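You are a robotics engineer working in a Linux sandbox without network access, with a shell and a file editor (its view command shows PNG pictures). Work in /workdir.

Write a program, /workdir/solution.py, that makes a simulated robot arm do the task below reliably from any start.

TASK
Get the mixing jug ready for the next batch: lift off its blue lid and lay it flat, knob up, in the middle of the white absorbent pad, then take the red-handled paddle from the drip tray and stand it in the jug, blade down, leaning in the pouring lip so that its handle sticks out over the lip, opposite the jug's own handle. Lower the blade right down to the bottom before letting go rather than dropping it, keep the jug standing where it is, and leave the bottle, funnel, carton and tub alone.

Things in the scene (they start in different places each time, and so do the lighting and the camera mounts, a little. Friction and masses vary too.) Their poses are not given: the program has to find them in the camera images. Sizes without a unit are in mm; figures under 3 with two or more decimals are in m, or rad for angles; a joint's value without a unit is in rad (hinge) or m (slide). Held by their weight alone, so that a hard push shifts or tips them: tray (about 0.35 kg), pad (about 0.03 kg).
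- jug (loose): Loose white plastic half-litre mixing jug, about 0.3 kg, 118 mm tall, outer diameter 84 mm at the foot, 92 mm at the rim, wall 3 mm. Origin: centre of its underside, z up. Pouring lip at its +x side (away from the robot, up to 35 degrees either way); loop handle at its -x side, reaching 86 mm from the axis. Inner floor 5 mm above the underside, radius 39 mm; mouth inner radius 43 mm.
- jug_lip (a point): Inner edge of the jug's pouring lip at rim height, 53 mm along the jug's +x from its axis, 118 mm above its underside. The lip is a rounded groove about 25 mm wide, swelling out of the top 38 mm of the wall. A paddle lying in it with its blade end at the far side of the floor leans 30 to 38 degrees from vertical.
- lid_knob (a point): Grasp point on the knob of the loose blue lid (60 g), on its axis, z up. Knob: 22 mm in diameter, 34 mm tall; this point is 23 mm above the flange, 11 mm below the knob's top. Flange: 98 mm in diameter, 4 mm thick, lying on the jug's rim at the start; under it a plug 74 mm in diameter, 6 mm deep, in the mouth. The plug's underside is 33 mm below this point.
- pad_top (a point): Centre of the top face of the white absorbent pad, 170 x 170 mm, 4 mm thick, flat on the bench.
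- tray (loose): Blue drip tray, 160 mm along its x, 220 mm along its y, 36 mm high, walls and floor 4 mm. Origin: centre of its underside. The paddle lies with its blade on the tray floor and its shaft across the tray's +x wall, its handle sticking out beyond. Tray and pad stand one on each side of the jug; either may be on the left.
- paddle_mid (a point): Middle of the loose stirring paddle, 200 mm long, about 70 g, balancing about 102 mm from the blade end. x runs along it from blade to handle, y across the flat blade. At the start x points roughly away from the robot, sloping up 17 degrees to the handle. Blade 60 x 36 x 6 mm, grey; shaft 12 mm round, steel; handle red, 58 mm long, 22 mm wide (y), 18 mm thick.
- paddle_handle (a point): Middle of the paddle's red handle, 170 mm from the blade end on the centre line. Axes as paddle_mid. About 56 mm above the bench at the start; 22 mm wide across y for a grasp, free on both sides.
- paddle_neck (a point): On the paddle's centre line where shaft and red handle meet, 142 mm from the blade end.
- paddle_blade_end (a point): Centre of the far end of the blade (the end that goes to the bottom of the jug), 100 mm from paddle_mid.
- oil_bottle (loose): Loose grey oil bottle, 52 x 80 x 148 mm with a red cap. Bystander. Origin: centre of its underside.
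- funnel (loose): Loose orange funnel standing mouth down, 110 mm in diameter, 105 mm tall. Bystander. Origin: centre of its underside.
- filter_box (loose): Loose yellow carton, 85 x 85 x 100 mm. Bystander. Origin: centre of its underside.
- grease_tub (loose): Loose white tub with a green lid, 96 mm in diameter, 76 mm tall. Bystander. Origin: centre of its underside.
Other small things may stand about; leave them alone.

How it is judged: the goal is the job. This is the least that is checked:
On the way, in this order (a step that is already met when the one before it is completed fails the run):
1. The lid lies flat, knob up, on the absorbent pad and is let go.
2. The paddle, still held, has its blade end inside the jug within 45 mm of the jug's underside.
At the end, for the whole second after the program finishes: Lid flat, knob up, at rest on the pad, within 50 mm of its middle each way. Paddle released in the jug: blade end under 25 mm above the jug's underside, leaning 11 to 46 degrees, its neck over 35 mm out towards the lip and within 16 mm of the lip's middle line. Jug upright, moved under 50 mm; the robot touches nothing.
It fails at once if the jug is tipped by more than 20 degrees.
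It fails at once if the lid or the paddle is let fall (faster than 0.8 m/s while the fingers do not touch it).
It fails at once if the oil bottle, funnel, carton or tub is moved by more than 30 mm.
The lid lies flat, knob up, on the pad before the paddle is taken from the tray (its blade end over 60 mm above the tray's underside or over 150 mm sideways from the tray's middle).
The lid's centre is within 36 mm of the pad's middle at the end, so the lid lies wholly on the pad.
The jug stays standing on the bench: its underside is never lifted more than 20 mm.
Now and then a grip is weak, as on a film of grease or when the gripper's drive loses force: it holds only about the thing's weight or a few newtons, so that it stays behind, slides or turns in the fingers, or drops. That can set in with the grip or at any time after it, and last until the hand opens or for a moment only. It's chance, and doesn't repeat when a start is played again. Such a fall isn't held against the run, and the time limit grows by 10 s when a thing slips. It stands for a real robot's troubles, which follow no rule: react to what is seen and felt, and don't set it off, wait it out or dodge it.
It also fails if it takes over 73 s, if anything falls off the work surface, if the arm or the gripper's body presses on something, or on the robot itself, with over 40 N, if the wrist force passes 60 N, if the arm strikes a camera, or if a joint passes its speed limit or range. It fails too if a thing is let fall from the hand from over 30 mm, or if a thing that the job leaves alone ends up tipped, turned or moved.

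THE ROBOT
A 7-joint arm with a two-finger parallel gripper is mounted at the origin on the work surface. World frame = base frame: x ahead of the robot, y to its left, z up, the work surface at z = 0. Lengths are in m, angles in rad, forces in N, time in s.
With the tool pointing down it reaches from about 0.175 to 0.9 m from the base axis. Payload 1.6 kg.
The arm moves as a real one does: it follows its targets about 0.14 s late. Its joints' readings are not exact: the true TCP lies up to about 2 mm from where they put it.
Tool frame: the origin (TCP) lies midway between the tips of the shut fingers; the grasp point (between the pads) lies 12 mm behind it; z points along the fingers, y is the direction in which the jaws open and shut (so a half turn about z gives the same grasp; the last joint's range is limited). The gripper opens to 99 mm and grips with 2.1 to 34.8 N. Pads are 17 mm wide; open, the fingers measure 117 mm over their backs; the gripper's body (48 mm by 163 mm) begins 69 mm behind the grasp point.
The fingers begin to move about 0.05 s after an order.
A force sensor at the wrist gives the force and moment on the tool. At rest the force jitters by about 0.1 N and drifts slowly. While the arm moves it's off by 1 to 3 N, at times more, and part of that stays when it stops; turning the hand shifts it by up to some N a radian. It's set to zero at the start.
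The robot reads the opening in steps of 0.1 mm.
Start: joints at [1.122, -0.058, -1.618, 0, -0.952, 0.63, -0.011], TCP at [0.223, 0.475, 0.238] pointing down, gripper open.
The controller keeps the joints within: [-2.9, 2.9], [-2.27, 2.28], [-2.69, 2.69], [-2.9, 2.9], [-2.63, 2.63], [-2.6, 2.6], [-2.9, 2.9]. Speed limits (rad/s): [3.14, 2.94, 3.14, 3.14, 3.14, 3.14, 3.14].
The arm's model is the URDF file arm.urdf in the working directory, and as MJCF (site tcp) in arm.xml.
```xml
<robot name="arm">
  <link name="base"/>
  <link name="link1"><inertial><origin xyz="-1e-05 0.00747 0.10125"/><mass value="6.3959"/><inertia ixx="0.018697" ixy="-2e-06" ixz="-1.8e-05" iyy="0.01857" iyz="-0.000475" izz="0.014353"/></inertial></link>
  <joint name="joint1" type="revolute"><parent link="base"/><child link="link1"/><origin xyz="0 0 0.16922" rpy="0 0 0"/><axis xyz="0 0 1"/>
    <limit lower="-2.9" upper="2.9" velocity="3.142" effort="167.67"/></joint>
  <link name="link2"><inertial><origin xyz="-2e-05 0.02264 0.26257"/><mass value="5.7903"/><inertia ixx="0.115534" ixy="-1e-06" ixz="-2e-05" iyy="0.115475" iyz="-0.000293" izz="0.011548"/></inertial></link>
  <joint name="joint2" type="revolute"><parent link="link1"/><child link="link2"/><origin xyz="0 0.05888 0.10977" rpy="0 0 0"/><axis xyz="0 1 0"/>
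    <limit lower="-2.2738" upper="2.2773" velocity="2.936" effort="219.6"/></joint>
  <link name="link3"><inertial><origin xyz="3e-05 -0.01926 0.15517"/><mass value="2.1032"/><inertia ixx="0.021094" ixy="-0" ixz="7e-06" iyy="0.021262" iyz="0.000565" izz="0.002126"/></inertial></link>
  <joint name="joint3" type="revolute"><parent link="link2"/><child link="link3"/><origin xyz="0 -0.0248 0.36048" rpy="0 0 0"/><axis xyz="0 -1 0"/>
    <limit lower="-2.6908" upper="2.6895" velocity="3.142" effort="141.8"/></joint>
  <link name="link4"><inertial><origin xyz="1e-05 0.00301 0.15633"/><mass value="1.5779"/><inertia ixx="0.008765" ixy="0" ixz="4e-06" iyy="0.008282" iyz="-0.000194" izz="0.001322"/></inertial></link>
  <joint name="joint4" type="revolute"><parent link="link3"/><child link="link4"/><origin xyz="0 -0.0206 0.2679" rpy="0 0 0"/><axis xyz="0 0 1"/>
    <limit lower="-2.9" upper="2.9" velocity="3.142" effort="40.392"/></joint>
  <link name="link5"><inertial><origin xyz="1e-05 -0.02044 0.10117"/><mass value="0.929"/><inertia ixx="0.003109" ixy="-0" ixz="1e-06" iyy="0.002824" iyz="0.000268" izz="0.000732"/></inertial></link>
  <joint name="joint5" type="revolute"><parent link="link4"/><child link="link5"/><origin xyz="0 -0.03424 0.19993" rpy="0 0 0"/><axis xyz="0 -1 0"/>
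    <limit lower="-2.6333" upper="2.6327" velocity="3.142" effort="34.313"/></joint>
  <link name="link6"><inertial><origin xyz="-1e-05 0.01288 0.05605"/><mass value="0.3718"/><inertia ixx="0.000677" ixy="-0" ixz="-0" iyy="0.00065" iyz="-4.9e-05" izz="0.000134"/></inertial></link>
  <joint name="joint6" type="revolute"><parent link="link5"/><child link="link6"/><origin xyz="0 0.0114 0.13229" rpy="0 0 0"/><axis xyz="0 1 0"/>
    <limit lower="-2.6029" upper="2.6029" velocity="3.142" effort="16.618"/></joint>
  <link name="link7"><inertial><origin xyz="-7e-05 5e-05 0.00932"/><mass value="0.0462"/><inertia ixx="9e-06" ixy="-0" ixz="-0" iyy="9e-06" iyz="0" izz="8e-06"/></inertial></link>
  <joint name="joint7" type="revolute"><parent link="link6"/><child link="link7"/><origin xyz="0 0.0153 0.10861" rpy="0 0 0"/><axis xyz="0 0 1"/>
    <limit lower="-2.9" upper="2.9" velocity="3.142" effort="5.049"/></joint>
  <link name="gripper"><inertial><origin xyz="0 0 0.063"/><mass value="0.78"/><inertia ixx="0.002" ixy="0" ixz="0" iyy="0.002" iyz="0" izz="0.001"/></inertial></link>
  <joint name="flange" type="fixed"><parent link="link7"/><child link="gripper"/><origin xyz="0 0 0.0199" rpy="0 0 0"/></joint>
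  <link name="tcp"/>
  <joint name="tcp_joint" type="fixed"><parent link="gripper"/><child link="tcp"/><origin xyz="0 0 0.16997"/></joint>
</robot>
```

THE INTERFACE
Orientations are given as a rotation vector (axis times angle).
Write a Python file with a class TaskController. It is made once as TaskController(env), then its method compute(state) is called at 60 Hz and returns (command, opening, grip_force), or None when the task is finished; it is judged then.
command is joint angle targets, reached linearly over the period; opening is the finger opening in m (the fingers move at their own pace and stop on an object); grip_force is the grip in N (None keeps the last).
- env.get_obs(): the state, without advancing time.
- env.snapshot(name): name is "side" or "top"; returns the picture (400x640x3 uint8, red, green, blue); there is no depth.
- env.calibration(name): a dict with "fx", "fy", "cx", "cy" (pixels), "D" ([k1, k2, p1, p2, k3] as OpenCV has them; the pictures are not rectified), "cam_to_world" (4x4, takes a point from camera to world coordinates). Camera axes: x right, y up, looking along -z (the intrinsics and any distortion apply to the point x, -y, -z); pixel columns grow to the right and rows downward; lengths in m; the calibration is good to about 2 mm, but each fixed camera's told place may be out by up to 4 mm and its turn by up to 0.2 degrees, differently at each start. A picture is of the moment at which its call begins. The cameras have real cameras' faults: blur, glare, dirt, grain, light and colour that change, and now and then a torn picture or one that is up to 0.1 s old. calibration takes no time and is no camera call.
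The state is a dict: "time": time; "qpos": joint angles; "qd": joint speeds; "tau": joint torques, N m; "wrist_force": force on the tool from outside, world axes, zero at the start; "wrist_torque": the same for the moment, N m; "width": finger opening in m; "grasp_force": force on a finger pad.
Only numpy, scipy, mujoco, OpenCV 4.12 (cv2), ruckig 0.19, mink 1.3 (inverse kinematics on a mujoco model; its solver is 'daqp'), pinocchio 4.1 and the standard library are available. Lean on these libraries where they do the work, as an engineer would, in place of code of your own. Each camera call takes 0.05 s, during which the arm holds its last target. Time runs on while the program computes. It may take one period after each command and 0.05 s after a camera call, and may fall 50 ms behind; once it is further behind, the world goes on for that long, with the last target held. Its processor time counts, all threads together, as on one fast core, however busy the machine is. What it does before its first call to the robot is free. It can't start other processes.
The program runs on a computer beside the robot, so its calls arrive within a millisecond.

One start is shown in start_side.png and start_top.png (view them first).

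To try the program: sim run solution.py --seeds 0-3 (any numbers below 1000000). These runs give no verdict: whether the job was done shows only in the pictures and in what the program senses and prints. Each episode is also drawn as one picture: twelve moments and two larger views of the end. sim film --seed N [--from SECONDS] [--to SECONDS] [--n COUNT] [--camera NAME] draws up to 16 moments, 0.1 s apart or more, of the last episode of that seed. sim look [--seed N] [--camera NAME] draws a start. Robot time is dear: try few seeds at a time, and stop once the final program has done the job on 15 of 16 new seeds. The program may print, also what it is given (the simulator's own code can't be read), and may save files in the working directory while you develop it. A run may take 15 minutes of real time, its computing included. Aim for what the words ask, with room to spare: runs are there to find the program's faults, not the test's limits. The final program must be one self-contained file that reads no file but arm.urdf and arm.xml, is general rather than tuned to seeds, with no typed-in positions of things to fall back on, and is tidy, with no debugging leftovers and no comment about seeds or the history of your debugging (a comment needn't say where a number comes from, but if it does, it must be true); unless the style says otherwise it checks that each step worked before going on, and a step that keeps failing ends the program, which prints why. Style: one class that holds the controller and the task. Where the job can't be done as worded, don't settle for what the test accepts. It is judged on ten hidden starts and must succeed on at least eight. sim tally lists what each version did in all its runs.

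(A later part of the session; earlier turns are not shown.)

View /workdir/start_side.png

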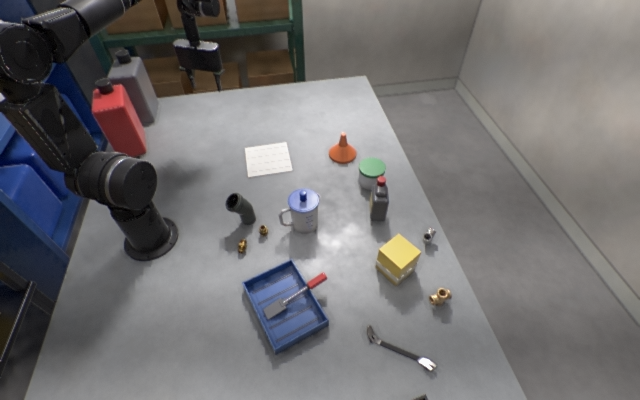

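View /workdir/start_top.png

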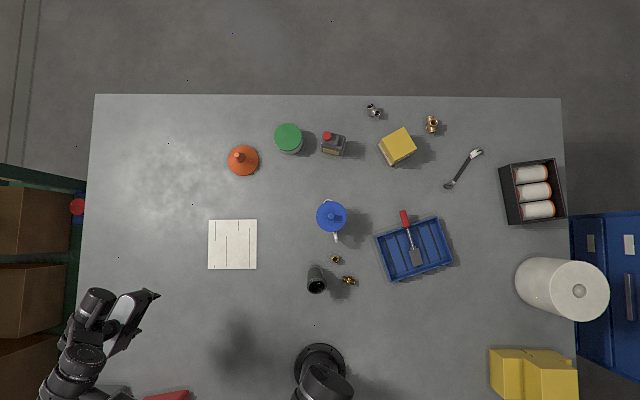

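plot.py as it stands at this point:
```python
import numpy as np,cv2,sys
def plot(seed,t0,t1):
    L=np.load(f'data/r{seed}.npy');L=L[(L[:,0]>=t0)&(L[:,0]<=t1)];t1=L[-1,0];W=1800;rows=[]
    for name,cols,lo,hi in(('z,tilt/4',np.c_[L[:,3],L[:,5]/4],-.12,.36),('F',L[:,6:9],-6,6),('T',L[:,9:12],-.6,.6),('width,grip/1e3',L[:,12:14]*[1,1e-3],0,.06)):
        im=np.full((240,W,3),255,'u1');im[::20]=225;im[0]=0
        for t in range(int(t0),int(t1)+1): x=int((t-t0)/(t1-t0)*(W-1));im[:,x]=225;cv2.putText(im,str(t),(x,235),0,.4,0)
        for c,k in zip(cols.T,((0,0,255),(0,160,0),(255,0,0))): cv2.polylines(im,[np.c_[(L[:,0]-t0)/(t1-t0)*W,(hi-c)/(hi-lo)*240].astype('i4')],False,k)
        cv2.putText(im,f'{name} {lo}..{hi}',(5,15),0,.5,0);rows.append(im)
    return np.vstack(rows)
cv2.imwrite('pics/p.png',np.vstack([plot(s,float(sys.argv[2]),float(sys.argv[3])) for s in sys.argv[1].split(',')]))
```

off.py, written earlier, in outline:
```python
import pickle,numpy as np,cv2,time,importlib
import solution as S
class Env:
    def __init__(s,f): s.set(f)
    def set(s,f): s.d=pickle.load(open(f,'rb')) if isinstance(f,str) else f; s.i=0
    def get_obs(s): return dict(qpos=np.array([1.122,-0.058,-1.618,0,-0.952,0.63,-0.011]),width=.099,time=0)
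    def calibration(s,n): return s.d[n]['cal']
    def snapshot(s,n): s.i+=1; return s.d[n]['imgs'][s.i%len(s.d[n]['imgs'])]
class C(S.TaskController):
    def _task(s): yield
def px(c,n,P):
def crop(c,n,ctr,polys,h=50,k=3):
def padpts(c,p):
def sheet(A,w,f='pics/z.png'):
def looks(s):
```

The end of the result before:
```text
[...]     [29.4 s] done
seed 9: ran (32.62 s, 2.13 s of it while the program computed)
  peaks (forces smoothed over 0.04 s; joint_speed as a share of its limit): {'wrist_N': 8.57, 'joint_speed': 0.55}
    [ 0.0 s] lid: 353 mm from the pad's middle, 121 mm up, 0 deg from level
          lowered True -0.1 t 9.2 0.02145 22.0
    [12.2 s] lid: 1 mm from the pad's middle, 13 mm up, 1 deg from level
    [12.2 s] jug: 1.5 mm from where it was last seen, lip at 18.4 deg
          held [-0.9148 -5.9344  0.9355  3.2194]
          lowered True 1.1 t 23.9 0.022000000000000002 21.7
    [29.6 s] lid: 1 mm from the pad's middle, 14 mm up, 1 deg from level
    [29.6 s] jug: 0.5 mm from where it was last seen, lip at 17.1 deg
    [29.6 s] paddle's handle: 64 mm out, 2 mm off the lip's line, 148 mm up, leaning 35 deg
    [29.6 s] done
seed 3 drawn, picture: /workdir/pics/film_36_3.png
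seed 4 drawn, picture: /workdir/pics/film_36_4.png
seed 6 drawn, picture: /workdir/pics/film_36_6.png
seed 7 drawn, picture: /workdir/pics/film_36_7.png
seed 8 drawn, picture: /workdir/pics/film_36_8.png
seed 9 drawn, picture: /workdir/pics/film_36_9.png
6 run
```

```bash
cd /workdir; python3 plot.py 7,8 3 14; python3 - <<'E'
import numpy as np
np.set_printoptions(precision=1,suppress=True,linewidth=200)
for s in (7,8,3,9):
    L=np.load(f'data/r{s}.npy');m=(L[:,0]>3.5)&(L[:,0]<4.4);print(s,L[m,13],L[m,12][::4]*1e3,sep='\n')
E
```

View /workdir/pics/p.png

View /workdir/pics/film_36_8.png

```text
7
[ 0.   0.   0.   0.   0.   0.   0.   0.   0.   0.   0.   0.   0.   0.   0.   0.2 11.5 22.  22.  22.  22.  22.  22.  22.  22.  22.  16.5  9.2  5.2  3.   2.3  2.   1.8  0.   0.   0.   0.   0.   0.
  0.   0.   0.   0.   0.   0.   0.   0.   0.   0.   0.   0.   0.   0.   0. ]
[47.6 41.4 34.8 28.2 21.7 21.4 21.4 21.8 21.9 31.  46.3 52.8 54.5 54.9]
8
[ 0.   0.   0.   0.   0.   0.   0.   0.   0.   0.   0.   0.   0.   0.   0.   0.   0.5  0.1  0.   0.   0.  11.4 22.  22.  22.  22.  22.  22.  22.  22.  22.  22.  19.9 17.6 16.6 16.2 15.9 15.8 15.8
 15.7 15.7 15.7 15.7 15.7 15.7 15.7 15.7 15.7 15.7 15.7 15.7 15.7 15.7 15.7]
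[54.  49.1 42.9 36.4 29.8 23.2 21.4 21.4 21.6 21.6 21.6 21.6 21.6 21.6]
3
[ 0.   0.   0.   0.   0.   0.   0.   0.   0.   0.   0.   0.   0.   0.   0.   0.   0.   0.   0.   0.1  0.  11.4 22.  22.  22.  22.  22.  22.  22.  22.  22.  22.  20.8 20.2 20.  19.8 19.8 19.7 19.7
 19.7 19.7 19.7 19.7 19.7 19.7 19.7 19.7 19.7 19.7 19.7 19.7 19.7 19.7]
[54.  49.1 42.9 36.4 29.8 23.2 21.4 21.4 21.6 21.6 21.6 21.6 21.6 21.6]
9
[ 0.   0.   0.   0.   0.   0.   0.   0.   0.   0.   0.   0.   0.   0.   0.   0.   0.   0.   0.   0.   0.   0.   0.   0.   0.   0.   0.2 11.4 22.  22.  22.  22.  22.  22.  22.  22.  22.  22.  22.
 22.  22.  22.  22.  22.  22.  22.  22.  22.  22.  22.  22.  22.  22. ]
[55.  55.  51.8 46.1 39.7 33.1 26.5 21.4 21.4 21.4 21.4 21.4 21.4 21.4]
```

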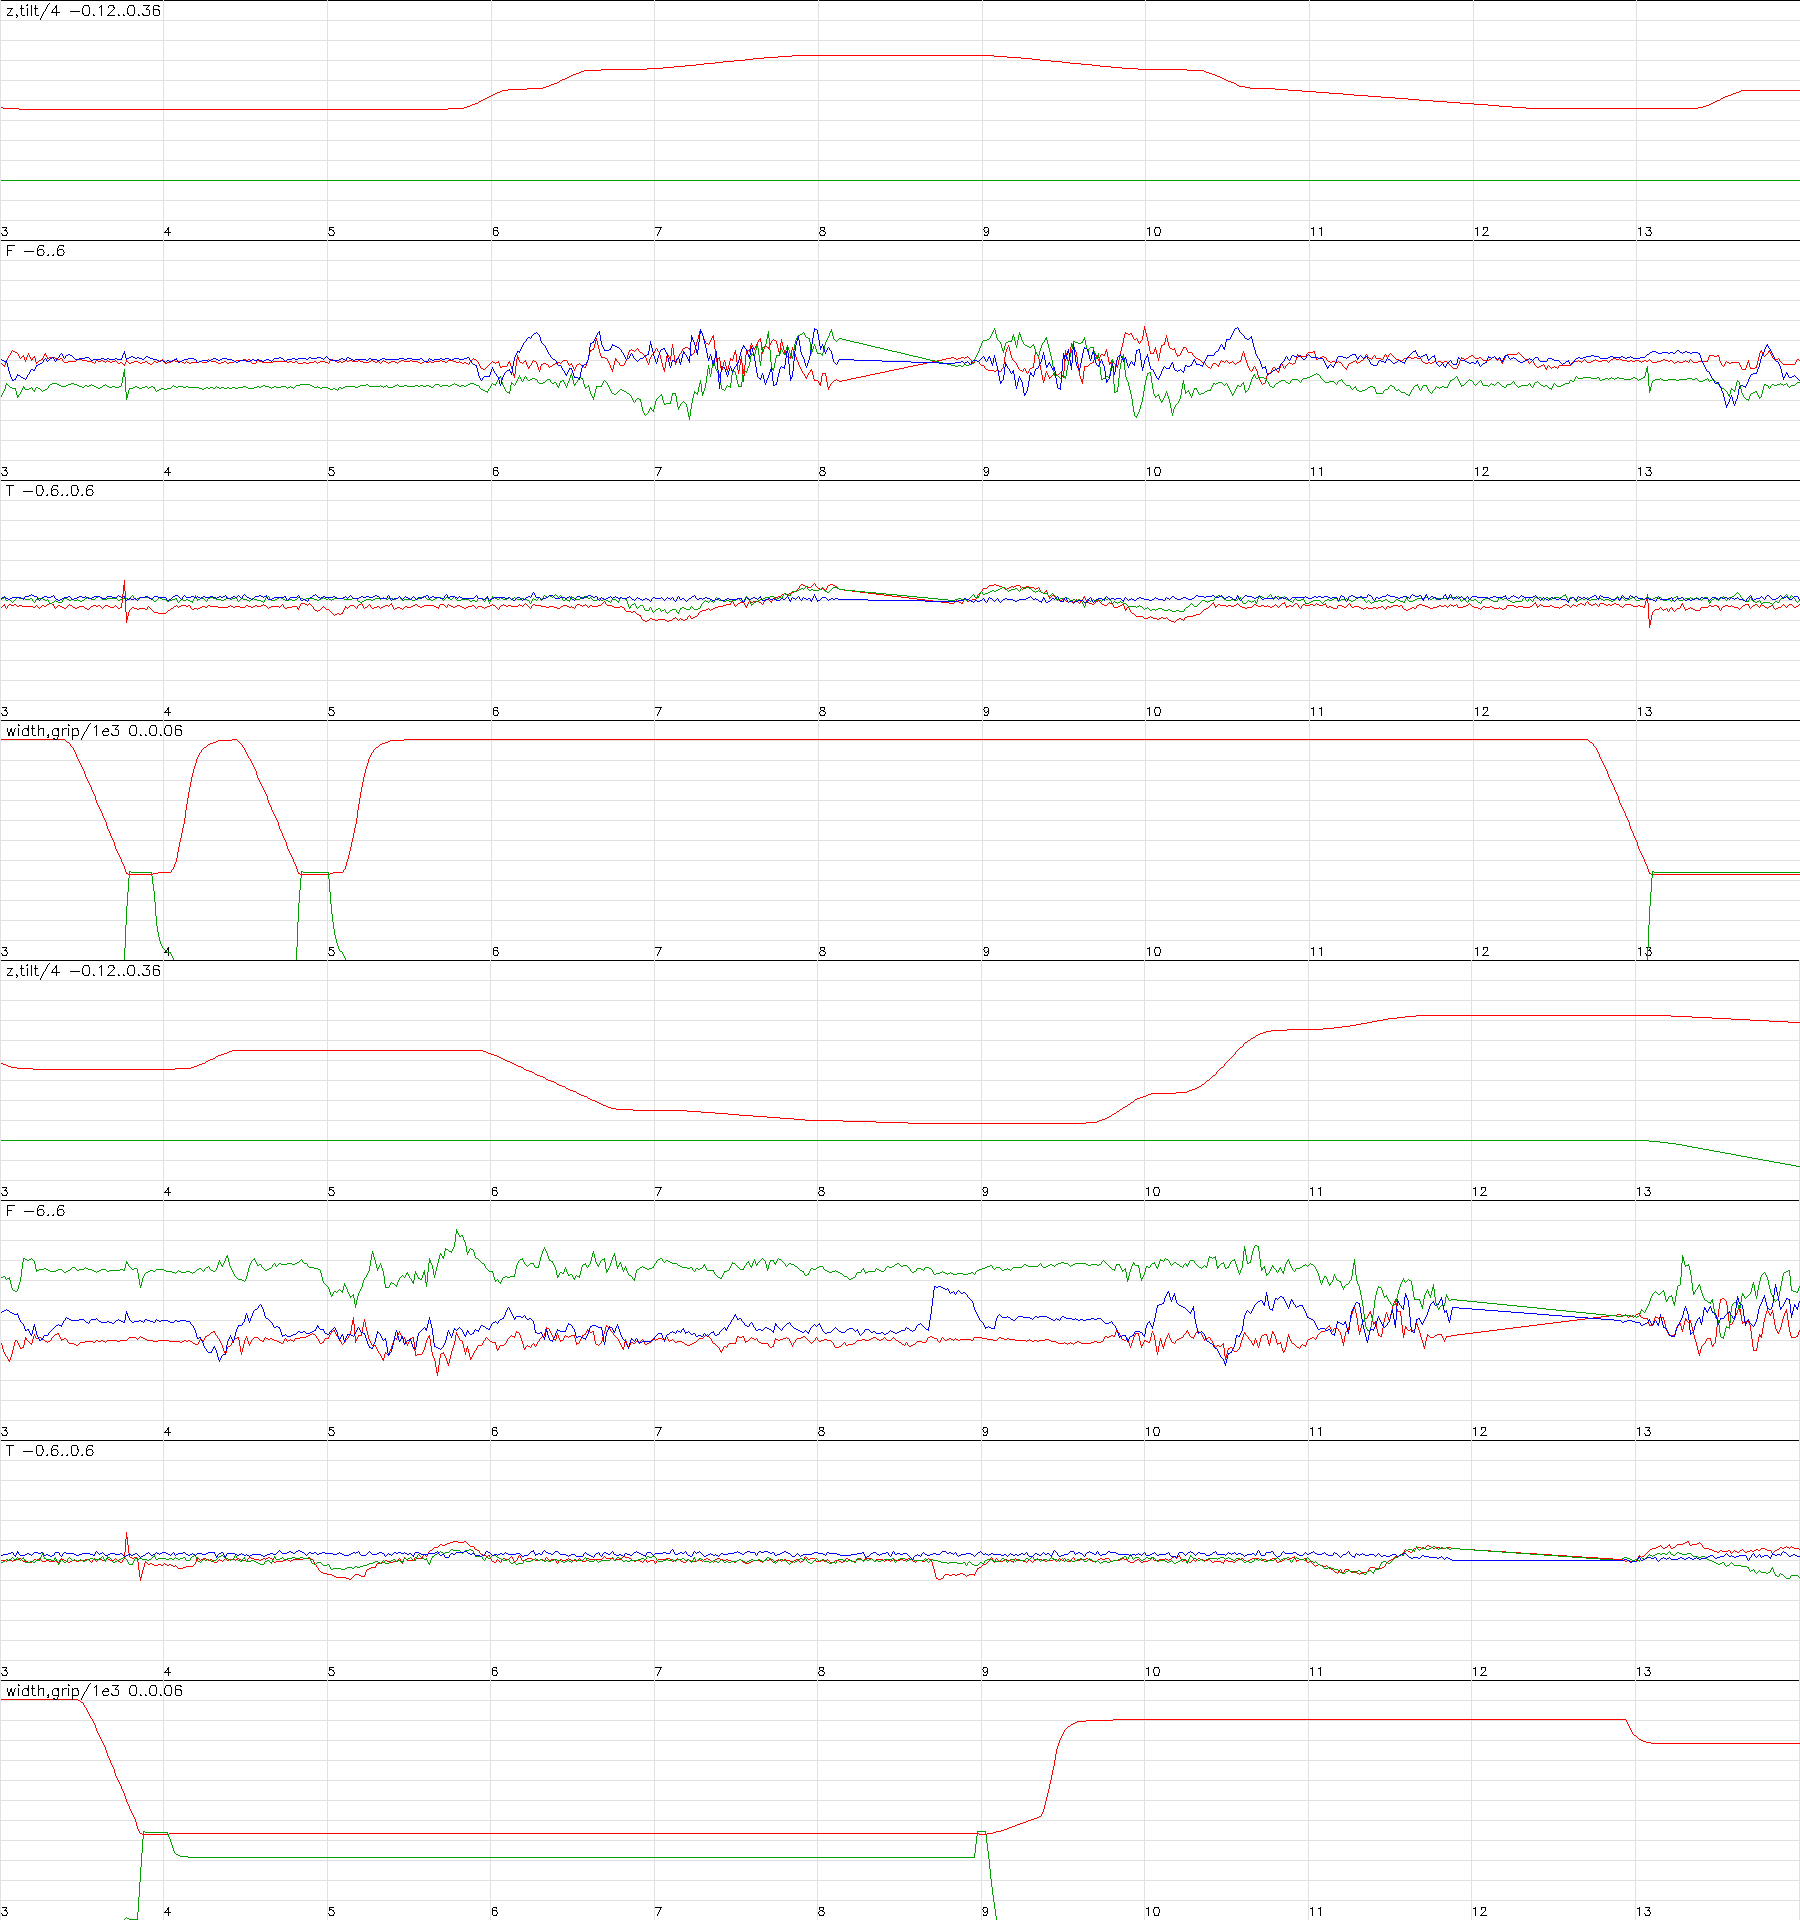

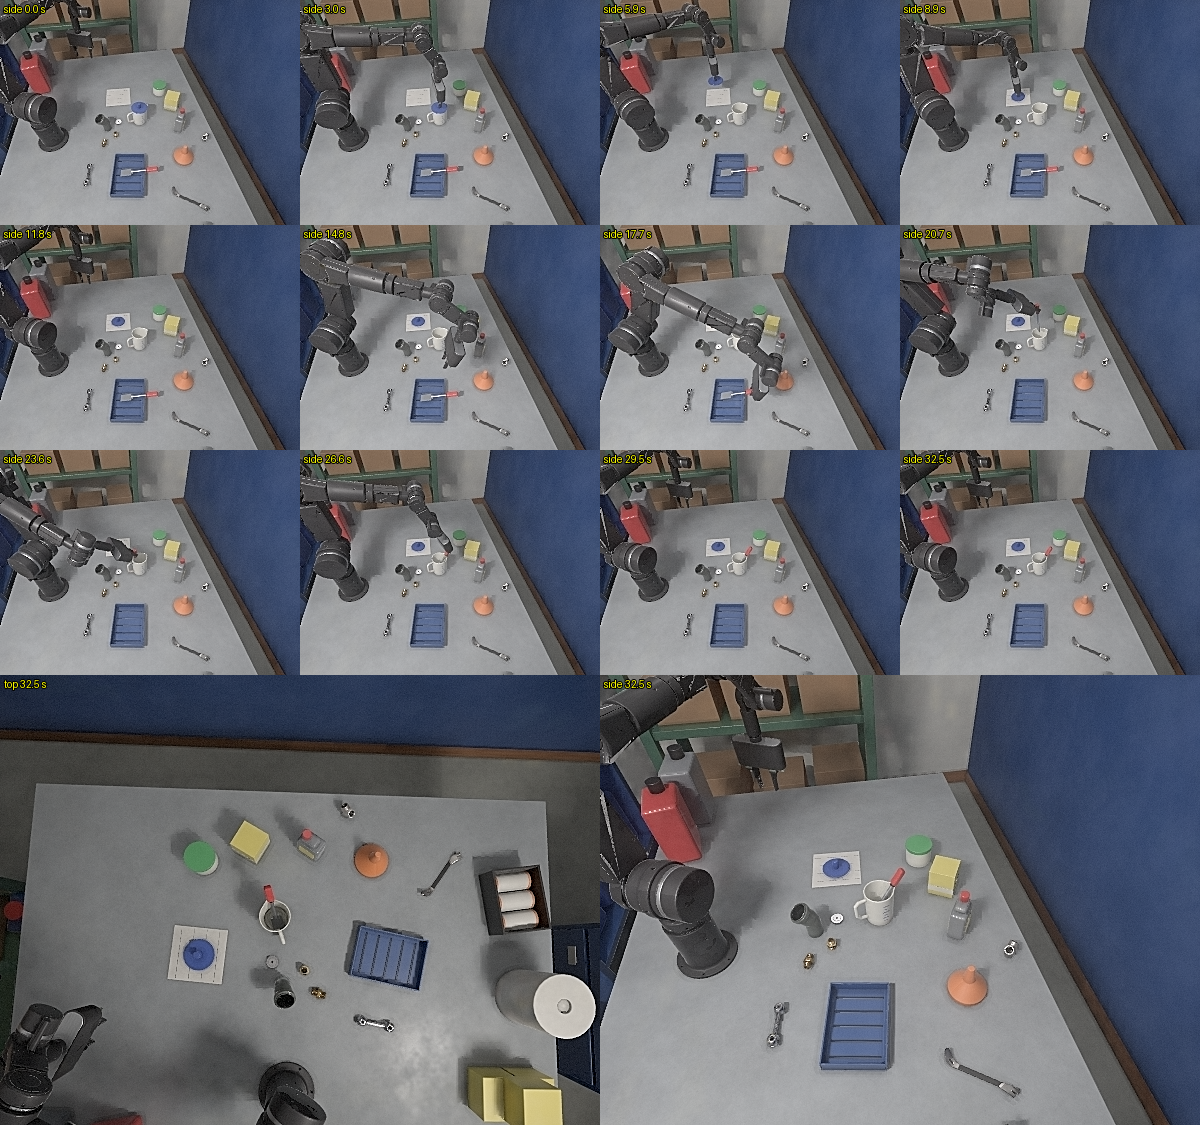

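```bash
cd /workdir; python3 - <<'E'
from off import *
A=[]
for s in (0,2,5,11,3,4,6,7,8,9):
    L=looks(s);c=L[-1];c._say=lambda t:0;lid,n=c._find_lid();c._find_jug();p=c._find_paddle(False)
    G=np.load(f'data/r{s}.npy');r=G[G[:,3].argmin()];d=(lid-r[1:4])@c._axes(r[4])
    print(s,'lid seen-placed',d[:2]*1e3,'paddle',c._in_jug_frame(p[:3])*1e3,round((p[3]-c.jug[2])*57,1),c.dbg)
    A.append(plan(c,'top',c.jug,.118,.1,.0005))
sheet(A,5)
E
```

View /workdir/pics/z.png

```text
0 lid seen-placed [0.511 0.486] paddle [ 66.706   0.016 147.451] 1.3 {'lid': np.float64(0.488763689994812), 'jug': np.float64(0.40406957268714905), 'paddle': array([0.468, 0.414, 0.398])}
2 lid seen-placed [-0.006  1.073] paddle [ 66.118  -0.33  148.739] -0.5 {'lid': np.float64(0.5455865263938904), 'jug': np.float64(0.5022280216217041), 'paddle': array([0.481, 0.413, 0.407])}
5 lid seen-placed [0.683 0.357] paddle [ 66.106   0.237 147.309] 1.9 {'lid': np.float64(0.43376144766807556), 'jug': np.float64(0.41121941804885864), 'paddle': array([0.493, 0.38 , 0.368])}
11 lid seen-placed [ 0.202 -0.666] paddle [ 66.62    0.382 147.812] -0.1 {'lid': np.float64(0.49892860651016235), 'jug': np.float64(0.2584054470062256), 'paddle': array([0.433, 0.351, 0.304])}
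3 lid seen-placed [-0.183 -2.087] paddle [ 64.241  -0.98  143.13 ] 2.6 {'lid': np.float64(0.5014059543609619), 'jug': np.float64(0.43593376874923706), 'paddle': array([0.447, 0.354, 0.335])}
4 lid seen-placed [-0.439 -0.227] paddle [ 66.367   2.37  145.227] 2.8 {'lid': np.float64(0.5572938323020935), 'jug': np.float64(0.4729340672492981), 'paddle': array([0.539, 0.438, 0.422])}
6 lid seen-placed [-0.163 -1.687] paddle [ 65.825   1.538 143.682] 2.0 {'lid': np.float64(0.6090772151947021), 'jug': np.float64(0.3890533149242401), 'paddle': array([0.527, 0.435, 0.431])}
7 lid seen-placed [ 0.481 -0.473] paddle [ 65.683   1.84  141.923] 0.9 {'lid': np.float64(0.5970597267150879), 'jug': np.float64(0.4095667600631714), 'paddle': array([0.443, 0.401, 0.382])}
8 lid seen-placed [ 0.058 -3.261] paddle [ 64.471  -4.511 149.788] -3.4 {'lid': np.float64(0.5483064651489258), 'jug': np.float64(0.4390539526939392), 'paddle': array([0.514, 0.376, 0.376])}
9 lid seen-placed [0.342 0.434] paddle [ 63.945   2.451 148.147] 4.6 {'lid': np.float64(0.4484480619430542), 'jug': np.float64(0.413505494594574), 'paddle': array([0.43 , 0.358, 0.344])}
```

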